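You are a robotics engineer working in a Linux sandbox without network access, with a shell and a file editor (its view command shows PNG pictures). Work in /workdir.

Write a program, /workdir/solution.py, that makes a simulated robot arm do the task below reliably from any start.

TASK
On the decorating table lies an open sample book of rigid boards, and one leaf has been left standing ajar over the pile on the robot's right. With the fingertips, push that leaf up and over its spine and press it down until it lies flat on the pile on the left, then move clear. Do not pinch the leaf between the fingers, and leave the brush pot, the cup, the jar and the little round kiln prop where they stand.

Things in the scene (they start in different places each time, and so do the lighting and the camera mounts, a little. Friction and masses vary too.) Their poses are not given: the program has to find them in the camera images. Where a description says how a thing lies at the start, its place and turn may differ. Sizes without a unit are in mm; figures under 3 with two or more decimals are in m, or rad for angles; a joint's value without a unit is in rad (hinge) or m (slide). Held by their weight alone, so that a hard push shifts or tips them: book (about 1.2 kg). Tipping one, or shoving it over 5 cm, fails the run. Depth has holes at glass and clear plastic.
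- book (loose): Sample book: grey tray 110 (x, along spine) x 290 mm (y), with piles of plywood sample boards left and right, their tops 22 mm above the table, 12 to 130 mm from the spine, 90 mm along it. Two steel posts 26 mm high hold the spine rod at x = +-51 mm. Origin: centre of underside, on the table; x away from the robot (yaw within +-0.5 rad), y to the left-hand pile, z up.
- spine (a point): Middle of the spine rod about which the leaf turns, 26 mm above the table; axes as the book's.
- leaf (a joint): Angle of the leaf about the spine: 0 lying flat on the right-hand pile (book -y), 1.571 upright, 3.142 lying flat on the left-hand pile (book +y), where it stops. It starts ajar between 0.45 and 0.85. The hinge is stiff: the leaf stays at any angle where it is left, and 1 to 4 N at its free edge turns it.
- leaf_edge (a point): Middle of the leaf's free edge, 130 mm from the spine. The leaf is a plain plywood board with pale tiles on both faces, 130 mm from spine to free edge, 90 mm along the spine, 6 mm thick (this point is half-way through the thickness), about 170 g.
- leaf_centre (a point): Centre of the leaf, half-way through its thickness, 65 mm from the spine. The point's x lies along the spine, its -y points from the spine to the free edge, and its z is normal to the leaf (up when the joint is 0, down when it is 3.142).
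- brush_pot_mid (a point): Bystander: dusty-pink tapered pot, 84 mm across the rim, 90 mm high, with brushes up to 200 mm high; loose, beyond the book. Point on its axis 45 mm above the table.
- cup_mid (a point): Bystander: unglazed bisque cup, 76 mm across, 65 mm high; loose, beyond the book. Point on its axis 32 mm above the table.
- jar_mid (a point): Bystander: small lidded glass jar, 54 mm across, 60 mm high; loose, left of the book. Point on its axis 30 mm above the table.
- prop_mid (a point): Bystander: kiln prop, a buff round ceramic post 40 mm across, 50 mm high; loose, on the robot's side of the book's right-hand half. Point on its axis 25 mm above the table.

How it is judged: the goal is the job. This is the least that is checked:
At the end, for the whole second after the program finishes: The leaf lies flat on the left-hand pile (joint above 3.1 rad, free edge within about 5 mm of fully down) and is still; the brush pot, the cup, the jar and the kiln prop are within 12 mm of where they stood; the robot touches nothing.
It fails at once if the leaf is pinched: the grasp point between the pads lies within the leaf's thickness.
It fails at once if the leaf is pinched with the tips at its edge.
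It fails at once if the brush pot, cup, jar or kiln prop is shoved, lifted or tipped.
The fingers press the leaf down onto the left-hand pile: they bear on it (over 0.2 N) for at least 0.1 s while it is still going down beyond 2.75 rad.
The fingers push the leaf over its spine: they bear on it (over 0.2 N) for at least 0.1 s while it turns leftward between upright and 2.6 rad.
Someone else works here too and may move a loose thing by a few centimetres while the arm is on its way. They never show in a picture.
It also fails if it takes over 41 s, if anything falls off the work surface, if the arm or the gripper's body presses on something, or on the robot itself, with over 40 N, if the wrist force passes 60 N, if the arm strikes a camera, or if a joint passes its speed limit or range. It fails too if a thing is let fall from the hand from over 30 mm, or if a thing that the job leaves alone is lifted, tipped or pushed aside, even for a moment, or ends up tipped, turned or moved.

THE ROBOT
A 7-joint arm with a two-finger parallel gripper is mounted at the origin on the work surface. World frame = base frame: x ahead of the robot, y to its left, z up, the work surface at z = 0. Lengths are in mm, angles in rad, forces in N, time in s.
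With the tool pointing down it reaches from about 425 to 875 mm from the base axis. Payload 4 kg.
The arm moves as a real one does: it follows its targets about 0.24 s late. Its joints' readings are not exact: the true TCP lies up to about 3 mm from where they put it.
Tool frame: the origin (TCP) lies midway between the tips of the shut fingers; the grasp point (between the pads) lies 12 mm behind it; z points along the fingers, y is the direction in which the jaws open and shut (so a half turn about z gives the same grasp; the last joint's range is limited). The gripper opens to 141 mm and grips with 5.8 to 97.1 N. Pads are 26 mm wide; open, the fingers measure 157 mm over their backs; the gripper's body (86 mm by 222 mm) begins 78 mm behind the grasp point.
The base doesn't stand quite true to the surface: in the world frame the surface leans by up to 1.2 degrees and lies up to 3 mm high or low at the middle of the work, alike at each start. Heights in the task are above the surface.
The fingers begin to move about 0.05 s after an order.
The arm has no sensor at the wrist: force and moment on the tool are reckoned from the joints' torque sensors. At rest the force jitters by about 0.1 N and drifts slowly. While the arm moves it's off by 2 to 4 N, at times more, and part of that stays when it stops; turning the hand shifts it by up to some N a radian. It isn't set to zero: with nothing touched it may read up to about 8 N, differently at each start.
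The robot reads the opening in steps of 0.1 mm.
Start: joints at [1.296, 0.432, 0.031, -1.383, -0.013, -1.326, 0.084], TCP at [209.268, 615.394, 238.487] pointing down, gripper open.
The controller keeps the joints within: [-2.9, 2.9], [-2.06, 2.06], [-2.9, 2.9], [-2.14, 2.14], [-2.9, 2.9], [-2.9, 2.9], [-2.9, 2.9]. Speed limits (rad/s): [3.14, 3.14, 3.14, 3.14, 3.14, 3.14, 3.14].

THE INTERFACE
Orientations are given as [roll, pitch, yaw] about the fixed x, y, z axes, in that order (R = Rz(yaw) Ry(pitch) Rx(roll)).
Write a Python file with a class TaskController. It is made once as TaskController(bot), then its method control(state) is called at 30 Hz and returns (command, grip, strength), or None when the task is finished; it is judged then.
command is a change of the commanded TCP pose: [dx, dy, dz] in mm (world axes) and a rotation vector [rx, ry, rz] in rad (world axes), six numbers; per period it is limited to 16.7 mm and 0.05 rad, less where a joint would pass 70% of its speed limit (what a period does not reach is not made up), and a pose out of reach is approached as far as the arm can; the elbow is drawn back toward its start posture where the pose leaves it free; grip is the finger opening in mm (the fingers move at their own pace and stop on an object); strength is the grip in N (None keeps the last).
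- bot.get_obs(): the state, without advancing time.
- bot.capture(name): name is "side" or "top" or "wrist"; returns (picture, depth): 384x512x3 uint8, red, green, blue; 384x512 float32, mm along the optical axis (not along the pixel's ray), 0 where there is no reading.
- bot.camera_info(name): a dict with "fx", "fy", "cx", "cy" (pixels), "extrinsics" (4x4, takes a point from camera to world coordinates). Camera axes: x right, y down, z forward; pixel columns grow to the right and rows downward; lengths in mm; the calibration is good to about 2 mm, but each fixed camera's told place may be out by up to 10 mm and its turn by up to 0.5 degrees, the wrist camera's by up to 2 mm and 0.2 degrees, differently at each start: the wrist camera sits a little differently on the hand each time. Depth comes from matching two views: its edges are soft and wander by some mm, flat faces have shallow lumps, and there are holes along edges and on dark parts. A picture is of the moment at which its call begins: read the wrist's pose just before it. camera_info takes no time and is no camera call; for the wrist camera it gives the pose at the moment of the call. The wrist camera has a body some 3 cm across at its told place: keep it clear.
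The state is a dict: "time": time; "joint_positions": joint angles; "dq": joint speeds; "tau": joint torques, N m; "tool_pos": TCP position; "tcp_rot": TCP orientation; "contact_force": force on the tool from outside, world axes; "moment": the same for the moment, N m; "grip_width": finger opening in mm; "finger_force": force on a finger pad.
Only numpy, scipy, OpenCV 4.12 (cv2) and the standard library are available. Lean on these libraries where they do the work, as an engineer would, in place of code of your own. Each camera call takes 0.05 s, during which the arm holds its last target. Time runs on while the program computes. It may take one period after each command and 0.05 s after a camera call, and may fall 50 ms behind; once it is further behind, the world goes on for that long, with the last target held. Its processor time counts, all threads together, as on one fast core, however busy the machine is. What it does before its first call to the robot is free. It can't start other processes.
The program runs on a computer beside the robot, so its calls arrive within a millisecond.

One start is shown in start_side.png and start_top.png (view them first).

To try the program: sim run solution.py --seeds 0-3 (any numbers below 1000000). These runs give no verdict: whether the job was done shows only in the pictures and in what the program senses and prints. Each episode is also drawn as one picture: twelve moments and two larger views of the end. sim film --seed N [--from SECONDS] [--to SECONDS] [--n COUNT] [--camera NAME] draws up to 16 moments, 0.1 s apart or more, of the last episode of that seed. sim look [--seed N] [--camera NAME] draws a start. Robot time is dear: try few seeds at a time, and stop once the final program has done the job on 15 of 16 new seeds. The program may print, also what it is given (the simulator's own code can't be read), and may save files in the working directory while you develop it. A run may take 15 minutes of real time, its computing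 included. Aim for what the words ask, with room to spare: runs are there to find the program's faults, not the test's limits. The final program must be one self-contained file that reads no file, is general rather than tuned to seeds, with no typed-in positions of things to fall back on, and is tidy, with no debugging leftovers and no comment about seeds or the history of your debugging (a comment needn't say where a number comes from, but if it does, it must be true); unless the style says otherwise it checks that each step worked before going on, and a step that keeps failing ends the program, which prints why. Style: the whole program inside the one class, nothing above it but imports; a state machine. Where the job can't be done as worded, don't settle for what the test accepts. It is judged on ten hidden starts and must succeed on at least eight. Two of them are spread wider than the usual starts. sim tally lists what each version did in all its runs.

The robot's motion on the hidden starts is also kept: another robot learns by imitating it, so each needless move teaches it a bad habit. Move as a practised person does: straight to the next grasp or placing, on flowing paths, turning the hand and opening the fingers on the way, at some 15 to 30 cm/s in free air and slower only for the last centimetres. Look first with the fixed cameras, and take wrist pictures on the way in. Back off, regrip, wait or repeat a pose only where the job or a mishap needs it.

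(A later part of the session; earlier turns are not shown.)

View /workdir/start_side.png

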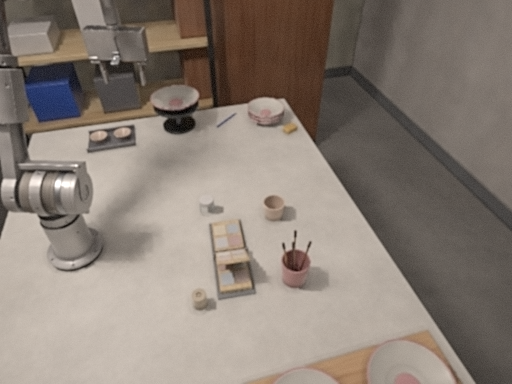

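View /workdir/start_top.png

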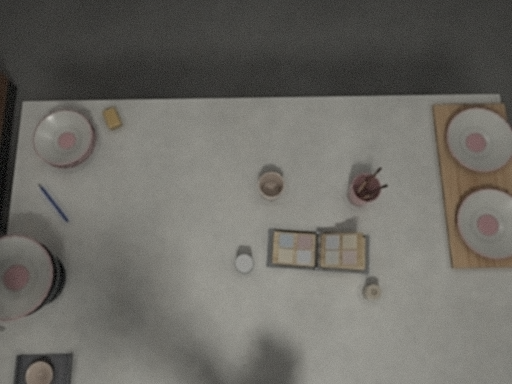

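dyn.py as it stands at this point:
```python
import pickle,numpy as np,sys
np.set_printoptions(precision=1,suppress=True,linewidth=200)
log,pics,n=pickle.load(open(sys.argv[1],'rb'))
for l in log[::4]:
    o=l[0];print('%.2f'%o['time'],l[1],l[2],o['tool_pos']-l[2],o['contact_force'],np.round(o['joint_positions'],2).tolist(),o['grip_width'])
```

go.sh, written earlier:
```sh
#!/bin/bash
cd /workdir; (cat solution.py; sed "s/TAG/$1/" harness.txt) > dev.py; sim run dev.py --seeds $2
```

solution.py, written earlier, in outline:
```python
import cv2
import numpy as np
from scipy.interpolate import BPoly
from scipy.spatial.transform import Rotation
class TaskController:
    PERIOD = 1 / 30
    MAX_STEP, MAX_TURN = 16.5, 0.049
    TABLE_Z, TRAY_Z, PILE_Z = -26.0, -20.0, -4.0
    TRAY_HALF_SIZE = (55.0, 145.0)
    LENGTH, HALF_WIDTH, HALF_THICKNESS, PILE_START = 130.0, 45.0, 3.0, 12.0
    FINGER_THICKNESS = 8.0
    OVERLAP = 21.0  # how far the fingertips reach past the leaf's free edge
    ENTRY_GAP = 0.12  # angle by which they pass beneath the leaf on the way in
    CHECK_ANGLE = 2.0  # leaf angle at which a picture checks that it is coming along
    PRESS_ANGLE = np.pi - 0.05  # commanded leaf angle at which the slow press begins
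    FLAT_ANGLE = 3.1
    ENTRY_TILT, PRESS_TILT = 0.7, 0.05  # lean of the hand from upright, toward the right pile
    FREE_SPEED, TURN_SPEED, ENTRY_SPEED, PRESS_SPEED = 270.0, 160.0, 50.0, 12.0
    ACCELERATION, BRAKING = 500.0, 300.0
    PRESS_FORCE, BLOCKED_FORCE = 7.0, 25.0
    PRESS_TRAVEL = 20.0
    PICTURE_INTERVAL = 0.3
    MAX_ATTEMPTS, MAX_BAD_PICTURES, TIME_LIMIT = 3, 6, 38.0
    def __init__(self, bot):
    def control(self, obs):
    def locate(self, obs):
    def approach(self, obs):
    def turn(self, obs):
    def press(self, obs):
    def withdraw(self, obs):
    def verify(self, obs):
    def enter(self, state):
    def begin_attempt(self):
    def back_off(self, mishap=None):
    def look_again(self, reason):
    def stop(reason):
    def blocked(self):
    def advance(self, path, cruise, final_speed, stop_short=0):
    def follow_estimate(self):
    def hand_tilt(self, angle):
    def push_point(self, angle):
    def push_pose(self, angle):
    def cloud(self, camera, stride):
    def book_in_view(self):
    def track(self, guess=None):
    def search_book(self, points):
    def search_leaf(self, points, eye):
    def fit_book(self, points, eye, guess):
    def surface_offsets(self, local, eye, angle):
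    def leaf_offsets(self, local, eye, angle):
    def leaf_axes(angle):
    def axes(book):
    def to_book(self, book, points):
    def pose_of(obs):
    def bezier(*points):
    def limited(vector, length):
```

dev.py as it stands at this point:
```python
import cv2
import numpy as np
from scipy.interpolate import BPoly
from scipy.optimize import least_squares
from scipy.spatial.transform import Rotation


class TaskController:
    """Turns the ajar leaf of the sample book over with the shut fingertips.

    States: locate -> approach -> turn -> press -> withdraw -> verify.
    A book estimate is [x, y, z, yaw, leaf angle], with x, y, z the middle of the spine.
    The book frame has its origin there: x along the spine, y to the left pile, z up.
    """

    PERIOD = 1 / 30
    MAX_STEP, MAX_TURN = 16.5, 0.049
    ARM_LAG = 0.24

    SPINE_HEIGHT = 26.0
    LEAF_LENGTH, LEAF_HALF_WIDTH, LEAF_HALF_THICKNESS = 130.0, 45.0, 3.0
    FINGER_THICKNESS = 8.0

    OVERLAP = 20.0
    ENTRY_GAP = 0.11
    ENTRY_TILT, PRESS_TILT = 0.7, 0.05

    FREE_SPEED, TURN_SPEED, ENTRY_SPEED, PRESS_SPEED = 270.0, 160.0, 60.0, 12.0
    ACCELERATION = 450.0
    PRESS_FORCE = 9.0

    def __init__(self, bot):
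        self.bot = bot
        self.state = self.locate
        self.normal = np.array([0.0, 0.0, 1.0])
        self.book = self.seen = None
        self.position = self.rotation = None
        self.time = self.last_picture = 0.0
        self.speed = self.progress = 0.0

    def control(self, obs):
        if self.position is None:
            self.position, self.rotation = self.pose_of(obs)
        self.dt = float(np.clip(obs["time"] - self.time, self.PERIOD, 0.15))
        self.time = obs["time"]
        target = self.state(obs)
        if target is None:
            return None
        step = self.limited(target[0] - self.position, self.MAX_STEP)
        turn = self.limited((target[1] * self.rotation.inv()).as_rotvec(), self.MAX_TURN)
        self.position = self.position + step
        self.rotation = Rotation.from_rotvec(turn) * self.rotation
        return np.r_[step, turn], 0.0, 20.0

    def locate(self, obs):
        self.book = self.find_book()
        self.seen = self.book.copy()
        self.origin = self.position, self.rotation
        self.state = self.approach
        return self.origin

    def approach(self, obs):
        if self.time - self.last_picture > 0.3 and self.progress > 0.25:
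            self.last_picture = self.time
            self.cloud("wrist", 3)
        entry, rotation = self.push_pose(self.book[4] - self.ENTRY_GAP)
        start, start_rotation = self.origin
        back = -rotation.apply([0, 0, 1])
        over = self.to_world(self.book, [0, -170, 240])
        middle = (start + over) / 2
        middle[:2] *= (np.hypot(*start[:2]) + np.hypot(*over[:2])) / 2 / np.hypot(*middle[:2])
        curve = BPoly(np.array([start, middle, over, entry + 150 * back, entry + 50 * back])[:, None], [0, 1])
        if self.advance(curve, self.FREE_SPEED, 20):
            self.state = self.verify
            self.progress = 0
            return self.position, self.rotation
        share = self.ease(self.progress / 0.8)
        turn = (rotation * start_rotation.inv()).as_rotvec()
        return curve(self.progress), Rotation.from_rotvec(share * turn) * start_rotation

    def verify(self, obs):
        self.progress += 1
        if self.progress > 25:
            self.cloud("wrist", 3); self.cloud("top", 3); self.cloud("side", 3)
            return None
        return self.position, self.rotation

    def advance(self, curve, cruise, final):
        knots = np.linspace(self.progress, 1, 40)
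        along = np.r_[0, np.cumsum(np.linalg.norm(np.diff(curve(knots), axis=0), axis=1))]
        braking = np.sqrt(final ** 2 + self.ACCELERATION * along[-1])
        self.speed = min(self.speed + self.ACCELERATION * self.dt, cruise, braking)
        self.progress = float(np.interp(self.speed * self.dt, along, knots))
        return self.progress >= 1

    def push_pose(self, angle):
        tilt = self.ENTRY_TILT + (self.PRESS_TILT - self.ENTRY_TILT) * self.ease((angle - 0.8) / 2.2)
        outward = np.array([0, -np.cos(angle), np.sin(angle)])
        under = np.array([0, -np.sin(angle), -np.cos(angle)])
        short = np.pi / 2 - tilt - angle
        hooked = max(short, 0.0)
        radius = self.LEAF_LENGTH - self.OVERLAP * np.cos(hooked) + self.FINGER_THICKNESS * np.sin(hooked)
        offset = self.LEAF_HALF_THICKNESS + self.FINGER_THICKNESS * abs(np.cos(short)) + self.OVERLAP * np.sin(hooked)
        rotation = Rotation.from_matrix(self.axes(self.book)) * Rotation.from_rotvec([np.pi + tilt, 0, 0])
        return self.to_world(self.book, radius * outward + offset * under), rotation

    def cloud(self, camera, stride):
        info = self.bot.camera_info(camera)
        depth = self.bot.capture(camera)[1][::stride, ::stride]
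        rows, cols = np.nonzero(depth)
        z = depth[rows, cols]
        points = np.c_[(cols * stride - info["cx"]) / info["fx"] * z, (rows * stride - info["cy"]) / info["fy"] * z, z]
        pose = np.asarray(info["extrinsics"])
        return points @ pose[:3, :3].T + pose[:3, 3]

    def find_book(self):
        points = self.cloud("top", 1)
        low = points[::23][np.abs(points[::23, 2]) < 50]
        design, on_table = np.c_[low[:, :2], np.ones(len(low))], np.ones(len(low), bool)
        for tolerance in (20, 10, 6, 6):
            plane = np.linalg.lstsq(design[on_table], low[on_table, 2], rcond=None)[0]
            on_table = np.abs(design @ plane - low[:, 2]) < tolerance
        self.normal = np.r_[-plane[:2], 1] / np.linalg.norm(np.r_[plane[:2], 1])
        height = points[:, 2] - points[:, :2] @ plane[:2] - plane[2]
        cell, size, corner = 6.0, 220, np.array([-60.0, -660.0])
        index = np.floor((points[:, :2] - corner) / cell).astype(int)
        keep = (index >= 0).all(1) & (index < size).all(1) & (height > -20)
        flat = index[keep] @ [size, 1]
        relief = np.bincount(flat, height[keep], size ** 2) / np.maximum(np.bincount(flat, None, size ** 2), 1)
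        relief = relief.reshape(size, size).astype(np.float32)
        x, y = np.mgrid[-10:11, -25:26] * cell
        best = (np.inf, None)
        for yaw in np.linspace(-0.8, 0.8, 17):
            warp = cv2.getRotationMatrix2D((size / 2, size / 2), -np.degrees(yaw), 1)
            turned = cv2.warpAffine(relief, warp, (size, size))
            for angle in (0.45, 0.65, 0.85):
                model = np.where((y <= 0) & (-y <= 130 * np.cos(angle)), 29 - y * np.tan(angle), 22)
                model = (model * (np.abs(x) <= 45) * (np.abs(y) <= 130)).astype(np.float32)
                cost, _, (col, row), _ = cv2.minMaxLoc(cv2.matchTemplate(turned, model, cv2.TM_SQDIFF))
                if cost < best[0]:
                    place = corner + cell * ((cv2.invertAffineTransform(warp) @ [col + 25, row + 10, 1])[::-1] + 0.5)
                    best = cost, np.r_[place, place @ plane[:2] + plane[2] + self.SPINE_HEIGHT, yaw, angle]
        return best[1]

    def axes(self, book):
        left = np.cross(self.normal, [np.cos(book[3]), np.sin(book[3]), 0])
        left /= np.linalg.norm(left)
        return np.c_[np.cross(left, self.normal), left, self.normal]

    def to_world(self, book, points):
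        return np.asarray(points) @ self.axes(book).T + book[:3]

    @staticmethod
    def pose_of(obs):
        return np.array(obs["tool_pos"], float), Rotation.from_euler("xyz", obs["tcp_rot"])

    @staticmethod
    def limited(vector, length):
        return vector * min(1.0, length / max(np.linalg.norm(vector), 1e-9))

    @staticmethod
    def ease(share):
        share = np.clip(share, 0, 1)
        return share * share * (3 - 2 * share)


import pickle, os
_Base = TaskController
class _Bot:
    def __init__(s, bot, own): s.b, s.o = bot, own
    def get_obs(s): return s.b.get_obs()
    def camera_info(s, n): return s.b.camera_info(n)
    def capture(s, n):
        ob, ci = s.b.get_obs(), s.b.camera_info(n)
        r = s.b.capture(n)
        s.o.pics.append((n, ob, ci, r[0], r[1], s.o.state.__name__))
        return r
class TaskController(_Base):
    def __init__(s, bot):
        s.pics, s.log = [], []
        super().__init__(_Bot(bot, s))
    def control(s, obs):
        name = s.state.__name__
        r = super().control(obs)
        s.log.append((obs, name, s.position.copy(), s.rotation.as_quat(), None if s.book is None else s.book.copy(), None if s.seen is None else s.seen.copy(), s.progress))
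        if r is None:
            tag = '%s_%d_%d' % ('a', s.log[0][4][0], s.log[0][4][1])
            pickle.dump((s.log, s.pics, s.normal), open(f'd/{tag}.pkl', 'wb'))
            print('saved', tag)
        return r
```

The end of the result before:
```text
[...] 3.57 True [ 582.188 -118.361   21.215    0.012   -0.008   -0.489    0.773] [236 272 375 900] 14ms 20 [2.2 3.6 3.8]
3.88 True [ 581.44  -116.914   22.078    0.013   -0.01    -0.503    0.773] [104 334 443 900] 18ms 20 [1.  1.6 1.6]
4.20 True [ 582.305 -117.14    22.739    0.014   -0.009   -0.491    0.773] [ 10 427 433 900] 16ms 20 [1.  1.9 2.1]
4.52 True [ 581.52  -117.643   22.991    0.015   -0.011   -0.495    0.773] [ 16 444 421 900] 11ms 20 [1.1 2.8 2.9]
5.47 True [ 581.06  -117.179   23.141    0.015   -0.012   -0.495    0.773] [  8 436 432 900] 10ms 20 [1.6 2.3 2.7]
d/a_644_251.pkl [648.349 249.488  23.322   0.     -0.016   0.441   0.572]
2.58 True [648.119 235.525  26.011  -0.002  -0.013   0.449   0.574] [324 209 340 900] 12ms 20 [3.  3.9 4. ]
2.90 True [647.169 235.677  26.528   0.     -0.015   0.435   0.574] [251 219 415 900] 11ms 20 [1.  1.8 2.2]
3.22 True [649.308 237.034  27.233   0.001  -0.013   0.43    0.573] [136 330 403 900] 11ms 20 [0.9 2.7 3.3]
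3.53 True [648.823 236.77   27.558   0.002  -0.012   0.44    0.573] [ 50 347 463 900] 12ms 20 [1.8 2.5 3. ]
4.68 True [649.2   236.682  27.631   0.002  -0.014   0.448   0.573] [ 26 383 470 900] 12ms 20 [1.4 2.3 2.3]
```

```bash
cd /workdir; sed -i "s/s.log\[0\]\[4\]\[0\], s.log\[0\]\[4\]\[1\]/s.seen[0], s.seen[1]/" harness.txt; ./go.sh b 0-1
cat > dyn.py <<'E'
import pickle,numpy as np,sys
from solution import TaskController as T
np.set_printoptions(precision=1,suppress=True,linewidth=220)
log,pics=pickle.load(open(sys.argv[1],'rb'))[:2];c=T(None);t0=float(sys.argv[2]);st=int(sys.argv[3])
pv=None
for i,l in enumerate(log):
    o=l[0]
    if o['time']<t0 or (i%st and l[1] not in('press',)):continue
    b=l[5];p=c.to_book(b,o['tool_pos']);v=np.linalg.norm(o['tool_pos']-log[i-1][0]['tool_pos'])/(o['time']-log[i-1][0]['time'])
    print('%.2f %-8s'%(o['time'],l[1]),'cmd',c.to_book(b,l[2]),'act',p,'r%.0f a%.2f v%.0f'%(np.hypot(p[1],p[2]),np.arctan2(p[2],-p[1]),v),'F',(o['contact_force']-log[0][0]['contact_force'])@c.axes(b),'ff%.1f'%o['finger_force'],'seen',b[:3],'%.2f %.3f'%(b[5],b[6]))
E
sed -i "s/(s.log, s.pics, s.normal)/(s.log, s.pics)/" harness.txt; ls d
```

```text
seed 0: stopped at 8.29 s: the program stopped with an error, or used up its computing time (8.29 s, 0.06 s of it while the program computed)
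  peaks (forces smoothed over 0.04 s; joint_speed as a share of its limit): {'wrist_N': 19.22, 'joint_speed': 0.32}
  printed:
    Traceback (most recent call last):
      File "/workdir/dev.py", line 418, in control
        pickle.dump((s.log, s.pics, s.normal), open(f'd/{tag}.pkl', 'wb'))
                                    ^^^^^^^^
    AttributeError: 'TaskController' object has no attribute 'normal'
    Done: the leaf lies flat on the left pile (3.14 rad).
seed 1: stopped at 7.85 s: the program stopped with an error, or used up its computing time (7.85 s)
  peaks (forces smoothed over 0.04 s; joint_speed as a share of its limit): {'wrist_N': 14.23, 'joint_speed': 0.23}
  printed:
    Traceback (most recent call last):
      File "/workdir/dev.py", line 418, in control
        pickle.dump((s.log, s.pics, s.normal), open(f'd/{tag}.pkl', 'wb'))
                                    ^^^^^^^^
    AttributeError: 'TaskController' object has no attribute 'normal'
    Done: the leaf lies flat on the left pile (3.14 rad).
seed 0 drawn, picture: /workdir/pics/film_12_0.png
seed 1 drawn, picture: /workdir/pics/film_12_1.png
2 run
a_483_27.pkl
a_588_-88.pkl
a_594_-110.pkl
a_644_251.pkl
p0.pkl
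p1.pkl
p2.pkl
p3.pkl
p4.pkl
p5.pkl
```

```bash
cd /workdir; ./go.sh b 2-3; for f in d/b_*; do echo $f; python3 dyn.py $f 2.5 3; done
```

View /workdir/pics/film_12_0.png

```text
seed 2: ran (9.03 s)
  peaks (forces smoothed over 0.04 s; joint_speed as a share of its limit): {'wrist_N': 18.0, 'joint_speed': 0.4}
  printed:
    Done: the leaf lies flat on the left pile (3.14 rad).
    saved b_467_34
seed 3: ran (10.02 s)
  peaks (forces smoothed over 0.04 s; joint_speed as a share of its limit): {'wrist_N': 16.31, 'joint_speed': 0.22}
  printed:
    Done: the leaf lies flat on the left pile (3.14 rad).
    saved b_581_-76
seed 2 drawn, picture: /workdir/pics/film_14_2.png
seed 3 drawn, picture: /workdir/pics/film_14_3.png
2 run
d/b_467_34.pkl
2.55 approach cmd [-68.5 -14.3 200.9] act [-98.3  46.5 209.6] r215 a1.79 v270 F [-1.1 -0.2 -0.1] ff0.0 seen [478.8  22.5  29. ] -0.35 0.700
2.65 approach cmd [-56.9 -38.7 197. ] act [-87.7  22.4 206.3] r208 a1.68 v264 F [-1.  -0.   0.1] ff0.0 seen [478.8  22.5  29. ] -0.35 0.700
2.75 approach cmd [-26.6 -61.4 198.4] act [-62.5  -1.8 209.6] r210 a1.56 v256 F [-1.4  0.7 -0.1] ff0.0 seen [461.6  22.5  21.2] -0.41 0.685
2.90 approach cmd [ -24.8 -100.1  185.1] act [-44.4 -35.1 204.1] r207 a1.40 v257 F [-0.9 -0.  -0.8] ff0.0 seen [461.6  22.5  21.2] -0.41 0.685
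3.00 approach cmd [ -17.5 -123.1  173.3] act [-34.7 -57.1 199.4] r207 a1.29 v243 F [-1.7 -1.6  0.8] ff0.0 seen [461.6  22.5  21.2] -0.41 0.685
3.15 approach cmd [ -10.4 -146.2  150.3] act [-27.8 -95.9 187. ] r210 a1.10 v295 F [-0.2 -1.1  0.3] ff0.0 seen [465.   22.1  21.2] -0.41 0.686
3.25 approach cmd [  -2.6 -151.1  120.5] act [ -21.9 -119.7  177.3] r214 a0.98 v223 F [-2.4 -2.6  1.8] ff0.0 seen [465.   22.1  21.2] -0.41 0.686
3.35 approach cmd [  -0.8 -143.2   99.4] act [ -14.3 -136.2  160.8] r211 a0.87 v254 F [-0.5 -1.3  0.6] ff0.0 seen [465.   22.1  21.2] -0.41 0.686
3.50 approach cmd [   0.7 -128.    75.2] act [  -3.6 -148.6  129.6] r197 a0.72 v200 F [-0.3 -3.  -1. ] ff0.0 seen [465.3  23.2  21.4] -0.42 0.686
3.60 approach cmd [   0.3 -118.7   63.5] act [  -0.3 -147.3  111.2] r185 a0.65 v199 F [-0.5 -3.   0.1] ff0.0 seen [465.3  23.2  21.4] -0.42 0.686
3.70 approach cmd [   0.2 -111.2   54.4] act [   0.9 -139.6   93.2] r168 a0.59 v190 F [-1.4 -1.9 -0.3] ff0.0 seen [465.3  23.2  21.4] -0.42 0.686
3.80 approach cmd [   0.1 -105.6   47.9] act [   1.2 -131.    78.3] r153 a0.54 v164 F [-1.6 -1.8  0.6] ff0.0 seen [465.3  23.2  21.4] -0.42 0.686
3.90 turn     cmd [   0.  -102.7   47.9] act [   1.4 -122.    66.1] r139 a0.50 v145 F [-0.9 -2.1  0.2] ff0.0 seen [465.3  23.2  21.4] -0.42 0.686
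4.00 turn     cmd [  0.  -96.9  56.4] act [   0.7 -113.4   56.9] r127 a0.47 v114 F [-0.2 -2.  -1.1] ff0.0 seen [465.3  23.2  21.4] -0.42 0.686
4.10 turn     cmd [  0.  -87.3  67.9] act [  -0.2 -105.8   53.7] r119 a0.47 v73 F [-0.2 -1.2 -0.6] ff0.0 seen [465.3  23.2  21.4] -0.42 0.686
4.20 turn     cmd [  0.  -75.8  79.1] act [  -0.7 -101.1   54.7] r115 a0.50 v63 F [-2.9 -1.9 -1.3] ff0.0 seen [465.3  23.2  21.4] -0.42 0.686
4.30 turn     cmd [  0.  -63.4  89.3] act [  0.4 -95.   61.6] r113 a0.57 v99 F [-1.5 -7.2 -2.7] ff1.7 seen [465.3  23.2  21.4] -0.42 0.686
4.40 turn     cmd [  0.  -49.8  97.6] act [  0.7 -84.7  70.8] r110 a0.70 v142 F [ 0.1 -3.4 -2.5] ff1.3 seen [465.3  23.2  21.4] -0.42 0.686
4.50 turn     cmd [  0.  -35.  103.8] act [  0.1 -73.5  79.9] r109 a0.83 v147 F [-2.3 -4.8 -1.8] ff1.3 seen [465.3  23.2  21.4] -0.42 0.686
4.60 turn     cmd [  0.  -19.5 107.7] act [ -1.2 -61.   87.8] r107 a0.96 v149 F [ 0.4 -5.5 -3.4] ff1.4 seen [465.3  23.2  21.4] -0.42 0.686
4.70 turn     cmd [  0.   -3.6 109.4] act [ -1.9 -47.4  94.5] r106 a1.11 v152 F [ 0.8 -5.5 -2.2] ff1.3 seen [465.3  23.2  21.4] -0.42 0.686
4.80 turn     cmd [ -0.   12.4 108.7] act [ -2.3 -33.2  99.6] r105 a1.25 v152 F [-1.1 -5.7  0.5] ff1.3 seen [465.3  23.2  21.4] -0.42 0.686
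4.90 turn     cmd [ -0.   28.1 105.7] act [ -2.7 -18.2 102.5] r104 a1.39 v153 F [-0.9 -6.3  1. ] ff1.2 seen [465.3  23.2  21.4] -0.42 0.686
5.00 turn     cmd [ -0.   43.2 100.4] act [ -3.   -2.9 103.3] r103 a1.54 v154 F [-1.3 -4.6  0.5] ff1.2 seen [465.3  23.2  21.4] -0.42 0.686
5.10 turn     cmd [-0.  57.4 93. ] act [ -3.1  12.6 102.1] r103 a1.69 v158 F [-0.7 -5.2  0.2] ff1.1 seen [465.3  23.2  21.4] -0.42 0.686
5.20 turn     cmd [-0.  70.3 83.6] act [ -3.   28.1 100.1] r104 a1.84 v161 F [-2.2 -4.7  2.7] ff1.0 seen [465.3  23.2  21.4] -0.42 0.686
5.30 turn     cmd [-0.  81.8 72.4] act [-2.8 43.2 94.9] r104 a2.00 v159 F [-1.9 -3.5  3. ] ff0.9 seen [465.3  23.2  21.4] -0.42 0.686
5.45 turn     cmd [ 1.1 92.2 52.9] act [ 0.7 53.5 83.7] r99 a2.14 v152 F [ 0.3 -3.  -1. ] ff0.6 seen [467.2  33.9  21.4] -0.42 2.039
5.55 turn     cmd [  0.5 100.3  38.8] act [ 0.8 64.5 75. ] r99 a2.28 v160 F [-0.5 -3.8  2.7] ff0.7 seen [467.2  33.9  21.4] -0.42 2.039
5.65 turn     cmd [  0.3 104.9  26.6] act [ 0.6 76.9 62.4] r99 a2.46 v189 F [-0.1 -3.6  0.9] ff0.6 seen [467.2  33.9  21.4] -0.42 2.039
5.75 turn     cmd [  0.1 107.2  17.3] act [-0.7 88.6 49. ] r101 a2.64 v170 F [-1.5 -3.1  0.4] ff0.5 seen [467.2  33.9  21.4] -0.42 2.039
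5.85 turn     cmd [  0.1 108.3  11. ] act [-2.3 97.6 36.6] r104 a2.78 v145 F [-0.6 -2.2  0.9] ff0.4 seen [467.2  33.9  21.4] -0.42 2.039
5.95 turn     cmd [  0.  108.6   8.4] act [ -3.3 103.3  26.1] r107 a2.89 v103 F [-0.2 -1.7 -0.1] ff0.4 seen [467.2  33.9  21.4] -0.42 2.039
5.98 press    cmd [  0.  108.6   8. ] act [ -3.3 104.2  23.3] r107 a2.92 v89 F [-1.5 -3.4  0.9] ff0.4 seen [467.2  33.9  21.4] -0.42 2.039
6.02 press    cmd [  0.  108.6   7.6] act [ -2.9 105.3  20.8] r107 a2.95 v83 F [-2.2 -2.5  0. ] ff0.4 seen [467.2  33.9  21.4] -0.42 2.039
6.05 press    cmd [  0.  108.6   7.2] act [ -2.1 106.4  18.7] r108 a2.97 v76 F [-2.5 -2.3  1.1] ff0.4 seen [467.2  33.9  21.4] -0.42 2.039
6.08 press    cmd [  0.  108.6   6.8] act [ -1.4 107.4  16.9] r109 a2.99 v63 F [-2.2 -0.9  0.7] ff0.3 seen [467.2  33.9  21.4] -0.42 2.039
6.12 press    cmd [  0.  108.6   6.4] act [ -0.7 108.1  15.5] r109 a3.00 v54 F [-1.9 -2.2  1.7] ff0.3 seen [467.2  33.9  21.4] -0.42 2.039
6.15 press    cmd [  0.  108.6   6. ] act [ -0.2 108.6  14.2] r109 a3.01 v44 F [-1.3 -1.6  1.3] ff0.4 seen [467.2  33.9  21.4] -0.42 2.039
6.18 press    cmd [  0.  108.6   5.6] act [  0.  108.7  12.9] r110 a3.02 v38 F [-2.2 -1.3  0.9] ff0.4 seen [467.2  33.9  21.4] -0.42 2.039
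6.22 press    cmd [  0.  108.6   5.2] act [  0.1 108.8  11.8] r109 a3.03 v33 F [-1.1 -1.4  1.8] ff0.4 seen [467.2  33.9  21.4] -0.42 2.039
6.25 press    cmd [  0.  108.6   4.8] act [  0.2 108.9  10.9] r109 a3.04 v29 F [-0.6 -1.3  1.1] ff0.4 seen [467.2  33.9  21.4] -0.42 2.039
6.28 press    cmd [  0.  108.6   4.4] act [  0.3 108.9  10. ] r109 a3.05 v26 F [-1.  -1.8  0.8] ff0.4 seen [467.2  33.9  21.4] -0.42 2.039
6.32 press    cmd [  0.  108.6   4. ] act [  0.4 108.8   9.2] r109 a3.06 v25 F [ 0.1 -1.4  1.3] ff0.4 seen [467.2  33.9  21.4] -0.42 2.039
6.35 press    cmd [  0.  108.6   3.6] act [  0.5 108.6   8.3] r109 a3.07 v25 F [-0.9 -1.7  1.1] ff0.4 seen [467.2  33.9  21.4] -0.42 2.039
6.38 press    cmd [  0.  108.6   3.2] act [  0.6 108.5   7.5] r109 a3.07 v24 F [-1.4 -1.   1.5] ff0.4 seen [467.2  33.9  21.4] -0.42 2.039
6.42 press    cmd [  0.  108.6   2.8] act [  0.6 108.3   6.8] r109 a3.08 v24 F [-1.8  0.1  1.5] ff0.4 seen [467.2  33.9  21.4] -0.42 2.039
6.45 press    cmd [  0.  108.6   2.4] act [  0.6 108.1   6. ] r108 a3.09 v24 F [-2.5 -1.   1.7] ff0.4 seen [467.2  33.9  21.4] -0.42 2.039
6.48 press    cmd [  0.  108.6   2. ] act [  0.7 108.    5.2] r108 a3.09 v23 F [-2.4 -1.2  1. ] ff0.4 seen [467.2  33.9  21.4] -0.42 2.039
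6.52 press    cmd [  0.  108.6   1.6] act [  0.7 107.8   4.5] r108 a3.10 v23 F [-2.1 -1.8  1.4] ff0.4 seen [467.2  33.9  21.4] -0.42 2.039
6.55 press    cmd [  0.  108.6   1.2] act [  0.7 107.7   3.8] r108 a3.11 v22 F [-1.5 -1.1  1.8] ff0.4 seen [467.2  33.9  21.4] -0.42 2.039
6.58 press    cmd [  0.  108.6   0.8] act [  0.7 107.6   3.1] r108 a3.11 v21 F [-2.1 -0.3  6.4] ff3.9 seen [467.2  33.9  21.4] -0.42 2.039
6.62 press    cmd [  0.  108.6   0.4] act [  0.7 107.6   3. ] r108 a3.11 v2 F [-2.4 -0.3  9. ] ff4.1 seen [467.2  33.9  21.4] -0.42 2.039
6.65 press    cmd [  0.  108.6   0.4] act [  0.7 107.6   3. ] r108 a3.11 v1 F [-2.9 -0.1 11.9] ff5.4 seen [467.2  33.9  21.4] -0.42 2.039
6.75 withdraw cmd [  0.  108.2   8.8] act [  0.8 107.6   2.8] r108 a3.12 v1 F [-4.3 -0.9 19.3] ff9.5 seen [467.2  33.9  21.4] -0.42 2.039
6.85 withdraw cmd [  0.1 107.6  22.1] act [  0.7 107.6   3.1] r108 a3.11 v5 F [-1.4  0.1  6.7] ff3.1 seen [467.2  33.9  21.4] -0.42 2.039
6.95 withdraw cmd [  0.1 106.9  40.5] act [  0.4 106.4   5.9] r107 a3.09 v58 F [-1.5 -0.4 -0.4] ff0.0 seen [467.2  33.9  21.4] -0.42 2.039
7.05 withdraw cmd [  0.2 106.2  62.2] act [ -0.8 102.8  14.8] r104 a3.00 v115 F [-1.9 -1.9 -2.4] ff0.0 seen [467.2  33.9  21.4] -0.42 2.039
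7.15 withdraw cmd [  0.4 105.8  81.4] act [  0.5 101.6  29.9] r106 a2.86 v171 F [-0.1 -2.8 -1.1] ff0.0 seen [467.2  33.9  21.4] -0.42 2.039
7.25 withdraw cmd [  0.5 105.6  97.6] act [ -0.4 104.1  48. ] r115 a2.71 v186 F [-1.8 -1.9 -0.4] ff0.0 seen [467.2  33.9  21.4] -0.42 2.039
7.35 withdraw cmd [  0.7 105.5 110.6] act [ -0.8 104.8  66.3] r124 a2.58 v181 F [-1.6 -0.3 -1. ] ff0.0 seen [467.2  33.9  21.4] -0.42 2.039
7.45 withdraw cmd [  0.8 105.6 120.5] act [ -0.4 104.2  83.4] r134 a2.47 v166 F [-1.8 -1.3 -2.1] ff0.0 seen [467.2  33.9  21.4] -0.42 2.039
7.55 withdraw cmd [  0.9 105.6 127.2] act [  0.3 103.2  98.3] r143 a2.38 v140 F [-2.5 -2.5 -0.2] ff0.0 seen [467.2  33.9  21.4] -0.42 2.039
7.65 withdraw cmd [  0.9 105.6 130.3] act [  1.3 102.7 110.4] r151 a2.32 v113 F [-1.3 -1.8 -1.8] ff0.0 seen [467.2  33.9  21.4] -0.42 2.039
d/b_581_-76.pkl
2.55 approach cmd [-36.9 176.6 210.9] act [-54.6 243.9 216.6] r326 a2.42 v272 F [-0.6  0.1 -1. ] ff0.0 seen [586.2 -91.9  29. ] 0.09 0.487
2.65 approach cmd [-31.3 149.8 209. ] act [-48.  217.7 215.3] r306 a2.36 v270 F [-1.3 -0.6 -1.7] ff0.0 seen [586.2 -91.9  29. ] 0.09 0.487
2.75 approach cmd [-26.1 122.9 206.7] act [-41.9 191.7 213.7] r287 a2.30 v266 F [ 0.1 -0.1 -1.2] ff0.0 seen [586.2 -91.9  29. ] 0.09 0.487
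2.85 approach cmd [-21.4  96.  204.1] act [-36.1 166.1 212. ] r269 a2.24 v261 F [-0.1  0.5 -1. ] ff0.0 seen [586.2 -91.9  29. ] 0.09 0.487
2.95 approach cmd [-17.2  69.1 201.2] act [-30.7 140.9 210.1] r253 a2.16 v257 F [-0.2  1.5 -1.5] ff0.0 seen [586.2 -91.9  29. ] 0.09 0.487
3.05 approach cmd [-13.3  42.2 197.7] act [-26.1 111.9 207.6] r236 a2.06 v308 F [-0.4  0.3 -0.8] ff0.0 seen [586.2 -91.9  29. ] 0.09 0.487
3.15 approach cmd [ -9.9  15.3 193.8] act [-21.9  84.  204.8] r221 a1.96 v273 F [-0.5  0.  -0.5] ff0.0 seen [586.2 -91.9  29. ] 0.09 0.487
3.25 approach cmd [ -6.9 -11.5 189.1] act [-17.7  57.7 201.7] r210 a1.85 v271 F [-0.2 -1.3 -2. ] ff0.0 seen [586.2 -91.9  29. ] 0.09 0.487
3.35 approach cmd [ -4.4 -38.1 183.7] act [-14.   30.9 198.1] r200 a1.73 v272 F [ 0.2 -0.  -1.7] ff0.0 seen [586.2 -91.9  29. ] 0.09 0.487
3.50 approach cmd [  0.  -80.2 178.4] act [ -4.2 -16.3 198.5] r199 a1.49 v268 F [ 0.8 -1.6 -2.6] ff0.0 seen [579.5 -82.8  21.9] 0.07 0.486
3.60 approach cmd [   0.1 -104.1  168.2] act [ -2.5 -40.9 194.4] r199 a1.36 v241 F [ 0.3 -0.6 -0.4] ff0.0 seen [579.5 -82.8  21.9] 0.07 0.486
3.70 approach cmd [  -1.  -127.6  155.5] act [ -2.1 -62.4 186.2] r196 a1.25 v233 F [ 0.3  1.7 -0.9] ff0.0 seen [581.5 -82.2  22.2] 0.06 0.493
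3.85 approach cmd [   0.2 -155.7  127.6] act [  -4.4 -102.2  171.6] r200 a1.03 v274 F [-1.2 -0.1 -1.7] ff0.0 seen [581.5 -82.2  22.2] 0.06 0.493
3.95 approach cmd [   0.2 -161.   102.3] act [  -4.4 -125.4  159.9] r203 a0.91 v259 F [-0.   1.2  0.1] ff0.0 seen [581.5 -82.2  22.2] 0.06 0.493
4.10 approach cmd [  -3.5 -150.6   71.2] act [  -9.9 -151.7  130.3] r200 a0.71 v252 F [ 0.3 -2.6 -0.5] ff0.0 seen [584.4 -82.1  23.1] 0.07 0.490
4.20 approach cmd [  -1.1 -140.    54.3] act [  -8.4 -158.8  111.4] r194 a0.61 v193 F [-1.4 -1.9  0.6] ff0.0 seen [584.4 -82.1  23.1] 0.07 0.490
4.30 approach cmd [  -0.5 -130.8   42.2] act [  -4.5 -156.5   90.8] r181 a0.53 v222 F [ 0.2 -2.2 -0.8] ff0.0 seen [584.4 -82.1  23.1] 0.07 0.490
4.45 approach cmd [   0.  -119.4   28.5] act [  -1.7 -145.    63.7] r158 a0.41 v169 F [-1.1 -1.8 -0.9] ff0.0 seen [583.8 -82.6  23.6] 0.07 0.492
4.55 approach cmd [   0.  -114.8   23.1] act [  -0.2 -136.2   50.8] r145 a0.36 v161 F [ 0.4 -2.1 -0.5] ff0.0 seen [583.8 -82.6  23.6] 0.07 0.492
4.65 turn     cmd [   0.  -113.    27.8] act [   0.9 -125.7   39.2] r132 a0.30 v149 F [-0.6  0.  -2. ] ff0.0 seen [583.8 -82.6  23.6] 0.07 0.492
4.75 turn     cmd [   0.  -108.1   38.5] act [   0.4 -119.8   31.6] r124 a0.26 v76 F [-0.1 -2.3 -2. ] ff0.0 seen [583.8 -82.6  23.6] 0.07 0.492
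4.85 turn     cmd [   0. -100.   52.] act [  -0.6 -114.6   28.1] r118 a0.24 v57 F [-0.2 -2.  -2.9] ff0.0 seen [583.8 -82.6  23.6] 0.07 0.492
4.95 turn     cmd [  0.  -90.2  64.6] act [  -1.  -110.1   33.4] r115 a0.29 v93 F [-1.  -2.4 -3.5] ff0.0 seen [583.8 -82.6  23.6] 0.07 0.492
5.05 turn     cmd [  0.  -78.8  76.1] act [  -0.9 -105.1   43.5] r114 a0.39 v124 F [ 0.4 -2.5 -5.4] ff1.0 seen [583.8 -82.6  23.6] 0.07 0.492
5.15 turn     cmd [  0.  -66.9  86.8] act [ -0.7 -98.7  55.6] r113 a0.51 v141 F [-0.6 -3.  -5.7] ff1.0 seen [583.8 -82.6  23.6] 0.07 0.492
5.25 turn     cmd [  0.  -53.5  95.6] act [ -1.6 -91.   68.1] r114 a0.64 v149 F [ 0.2 -2.4 -4.8] ff1.0 seen [583.8 -82.6  23.6] 0.07 0.492
5.35 turn     cmd [  0.  -39.  102.3] act [ -2.6 -81.6  78.9] r114 a0.77 v156 F [-0.1 -4.1 -5.3] ff1.1 seen [583.8 -82.6  23.6] 0.07 0.492
5.45 turn     cmd [  0.  -23.7 106.9] act [ -2.7 -68.9  88.6] r112 a0.91 v155 F [-0.  -5.1 -3.9] ff1.3 seen [583.8 -82.6  23.6] 0.07 0.492
5.55 turn     cmd [  0.   -7.9 109.2] act [ -2.8 -55.5  96.4] r111 a1.05 v162 F [-1.2 -5.  -3. ] ff1.2 seen [583.8 -82.6  23.6] 0.07 0.492
5.65 turn     cmd [  0.    8.1 109.1] act [ -1.9 -39.4 102.4] r110 a1.20 v172 F [-0.1 -3.2 -4.5] ff1.1 seen [583.8 -82.6  23.6] 0.07 0.492
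5.75 turn     cmd [  0.   24.  106.7] act [ -1.5 -23.6 106.1] r109 a1.35 v159 F [-0.2 -4.8 -3.9] ff1.1 seen [583.8 -82.6  23.6] 0.07 0.492
5.85 turn     cmd [  0.   39.3 102.1] act [ -1.4  -7.8 107.9] r108 a1.50 v159 F [-0.4 -4.9 -1.9] ff1.1 seen [583.8 -82.6  23.6] 0.07 0.492
5.95 turn     cmd [ 0.  53.7 95.2] act [ -1.1   8.1 107.7] r108 a1.65 v160 F [ 0.2 -5.   0.2] ff1.0 seen [583.8 -82.6  23.6] 0.07 0.492
6.05 turn     cmd [ 0.  67.  86.3] act [ -0.9  24.6 104.7] r108 a1.80 v174 F [-0.8 -3.9  2.1] ff1.0 seen [583.8 -82.6  23.6] 0.07 0.492
6.15 turn     cmd [ 0.  78.9 75.6] act [-0.8 42.4 99.2] r108 a1.98 v185 F [-1.  -3.4  2.3] ff0.9 seen [583.8 -82.6  23.6] 0.07 0.492
6.30 turn     cmd [ 0.2 91.2 57. ] act [-0.3 59.  89. ] r107 a2.16 v174 F [-0.2 -2.5 -1.1] ff0.7 seen [583.3 -75.8  22.3] 0.08 2.048
6.40 turn     cmd [ 0.1 99.4 42.6] act [ 0.1 70.4 80.3] r107 a2.29 v147 F [-1.7 -1.8  2. ] ff0.7 seen [583.3 -75.8  22.3] 0.08 2.048
6.50 turn     cmd [  0.  104.4  29.7] act [ 0.3 79.7 69.8] r106 a2.42 v139 F [-0.7 -2.9  1.5] ff0.7 seen [583.3 -75.8  22.3] 0.08 2.048
6.60 turn     cmd [  0.  107.   19.6] act [ 0.9 91.4 57.1] r108 a2.58 v183 F [ 0.3 -3.7  0.3] ff0.6 seen [583.3 -75.8  22.3] 0.08 2.048
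6.70 turn     cmd [  0.  108.2  12.4] act [  1.2 103.4  44.4] r113 a2.74 v167 F [ 0.5 -0.8 -0.5] ff0.5 seen [583.3 -75.8  22.3] 0.08 2.048
6.80 turn     cmd [  0.  108.6   8.5] act [  1.3 108.   33. ] r113 a2.85 v116 F [-0.9 -0.5  0.2] ff0.5 seen [583.3 -75.8  22.3] 0.08 2.048
6.87 press    cmd [  0.  108.7   8.1] act [  1.1 109.2  26. ] r112 a2.91 v102 F [-0.  -0.8  0.6] ff0.5 seen [583.3 -75.8  22.3] 0.08 2.048
6.90 press    cmd [  0.  108.7   7.7] act [  1.  109.1  22.9] r112 a2.93 v92 F [-0.1 -0.1  0.7] ff0.5 seen [583.3 -75.8  22.3] 0.08 2.048
6.93 press    cmd [  0.  108.7   7.3] act [  0.7 109.   20.2] r111 a2.96 v82 F [-0.2 -0.9  0.5] ff0.5 seen [583.3 -75.8  22.3] 0.08 2.048
6.97 press    cmd [  0.  108.7   6.9] act [  0.5 108.8  17.9] r110 a2.98 v70 F [-0.6 -0.2  0.1] ff0.5 seen [583.3 -75.8  22.3] 0.08 2.048
7.00 press    cmd [  0.  108.7   6.5] act [  0.3 108.6  15.9] r110 a3.00 v60 F [-0.6 -0.9  1.9] ff0.5 seen [583.3 -75.8  22.3] 0.08 2.048
7.03 press    cmd [  0.  108.7   6.1] act [  0.2 108.4  14.3] r109 a3.01 v51 F [-0.  -1.1  1. ] ff0.5 seen [583.3 -75.8  22.3] 0.08 2.048
7.07 press    cmd [  0.  108.7   5.7] act [  0.1 108.2  12.9] r109 a3.02 v43 F [ 0.2 -1.2  1. ] ff0.5 seen [583.3 -75.8  22.3] 0.08 2.048
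7.10 press    cmd [  0.  108.7   5.3] act [  0.  108.1  11.7] r109 a3.03 v37 F [-0.3 -1.7  0.2] ff0.5 seen [583.3 -75.8  22.3] 0.08 2.048
7.13 press    cmd [  0.  108.7   4.9] act [ -0.1 107.9  10.6] r108 a3.04 v32 F [ 0.3 -1.  -0.5] ff0.5 seen [583.3 -75.8  22.3] 0.08 2.048
7.17 press    cmd [  0.  108.7   4.5] act [ -0.1 107.6   9.7] r108 a3.05 v28 F [ 0.2 -0.8  0.6] ff0.5 seen [583.3 -75.8  22.3] 0.08 2.048
7.20 press    cmd [  0.  108.7   4.1] act [ -0.2 107.5   8.9] r108 a3.06 v24 F [ 1.  -0.4  1.3] ff0.6 seen [583.3 -75.8  22.3] 0.08 2.048
7.23 press    cmd [  0.  108.7   3.7] act [ -0.2 107.4   8.3] r108 a3.06 v21 F [ 1.1 -1.   0.4] ff0.6 seen [583.3 -75.8  22.3] 0.08 2.048
7.27 press    cmd [  0.  108.7   3.3] act [ -0.3 107.3   7.6] r108 a3.07 v19 F [-0.4 -0.9  1. ] ff0.6 seen [583.3 -75.8  22.3] 0.08 2.048
7.30 press    cmd [  0.  108.7   2.9] act [ -0.3 107.1   7.1] r107 a3.08 v17 F [-0.8 -0.5  0.3] ff0.6 seen [583.3 -75.8  22.3] 0.08 2.048
7.33 press    cmd [  0.  108.7   2.5] act [ -0.3 107.    6.6] r107 a3.08 v16 F [-1.  -0.6  0.9] ff0.6 seen [583.3 -75.8  22.3] 0.08 2.048
7.37 press    cmd [  0.  108.7   2.1] act [ -0.4 107.    6.1] r107 a3.09 v15 F [-0.3 -0.6  0.7] ff0.6 seen [583.3 -75.8  22.3] 0.08 2.048
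7.40 press    cmd [  0.  108.7   1.7] act [ -0.4 106.9   5.6] r107 a3.09 v15 F [-0.4 -0.2  0.8] ff0.6 seen [583.3 -75.8  22.3] 0.08 2.048
7.43 press    cmd [  0.  108.7   1.3] act [ -0.4 106.8   5.1] r107 a3.09 v14 F [-0.7 -0.9  0.4] ff0.6 seen [583.3 -75.8  22.3] 0.08 2.048
7.47 press    cmd [  0.  108.7   0.9] act [ -0.4 106.8   4.7] r107 a3.10 v14 F [-0.5 -1.   0.2] ff0.6 seen [583.3 -75.8  22.3] 0.08 2.048
7.50 press    cmd [  0.  108.7   0.5] act [ -0.4 106.9   4.2] r107 a3.10 v14 F [ 0.1 -1.6  0.3] ff0.6 seen [583.3 -75.8  22.3] 0.08 2.048
7.53 press    cmd [  0.  108.7   0.1] act [ -0.4 106.9   3.8] r107 a3.11 v13 F [ 0.4 -1.5  0.7] ff0.6 seen [583.3 -75.8  22.3] 0.08 2.048
7.57 press    cmd [  0.  108.7  -0.3] act [ -0.4 106.9   3.6] r107 a3.11 v5 F [ 0.  -1.6  5. ] ff2.7 seen [583.3 -75.8  22.3] 0.08 2.048
7.60 press    cmd [  0.  108.7  -0.7] act [ -0.4 106.9   3.5] r107 a3.11 v2 F [-0.1 -1.7  7.5] ff4.0 seen [583.3 -75.8  22.3] 0.08 2.048
7.63 press    cmd [  0.  108.7  -0.7] act [ -0.4 106.9   3.5] r107 a3.11 v2 F [-0.2 -1.3  9.9] ff5.3 seen [583.3 -75.8  22.3] 0.08 2.048
7.70 withdraw cmd [  0.  108.4   4.3] act [ -0.4 106.9   3.4] r107 a3.11 v1 F [ 0.  -0.8 13.9] ff6.9 seen [583.3 -75.8  22.3] 0.08 2.048
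7.80 withdraw cmd [  0.  107.9  15.9] act [ -0.4 106.9   3.4] r107 a3.11 v0 F [-1.4 -0.4 15.9] ff8.2 seen [583.3 -75.8  22.3] 0.08 2.048
7.90 withdraw cmd [  0.1 107.2  32.6] act [ -0.4 106.9   3.6] r107 a3.11 v6 F [-0.1 -1.   5.3] ff3.1 seen [583.3 -75.8  22.3] 0.08 2.048
8.00 withdraw cmd [  0.1 106.5  53.9] act [ -5.  106.5   7.7] r107 a3.07 v95 F [-0.7 -1.5 -4.1] ff0.0 seen [583.3 -75.8  22.3] 0.08 2.048
8.10 withdraw cmd [  0.2 105.9  74.2] act [ -5.1 105.7  21.3] r108 a2.94 v165 F [-0.6 -1.6 -3.3] ff0.0 seen [583.3 -75.8  22.3] 0.08 2.048
8.20 withdraw cmd [  0.4 105.6  91.4] act [ -1.3 104.7  39.4] r112 a2.78 v189 F [ 0.1 -1.6 -2.7] ff0.0 seen [583.3 -75.8  22.3] 0.08 2.048
8.30 withdraw cmd [  0.5 105.5 105.4] act [ -1.  104.   57.9] r119 a2.63 v183 F [-0.5 -2.2 -1.7] ff0.0 seen [583.3 -75.8  22.3] 0.08 2.048
8.40 withdraw cmd [  0.6 105.5 116.4] act [ -0.6 103.5  75.4] r128 a2.51 v170 F [-0.1 -3.1 -2. ] ff0.0 seen [583.3 -75.8  22.3] 0.08 2.048
8.50 withdraw cmd [  0.7 105.5 124.1] act [ -0.5 103.3  90.9] r138 a2.42 v146 F [-0.3 -1.3 -2.7] ff0.0 seen [583.3 -75.8  22.3] 0.08 2.048
8.60 withdraw cmd [  0.8 105.5 128.6] act [ -0.3 103.1 104.1] r147 a2.35 v126 F [-0.1 -1.2 -2.4] ff0.0 seen [583.3 -75.8  22.3] 0.08 2.048
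```

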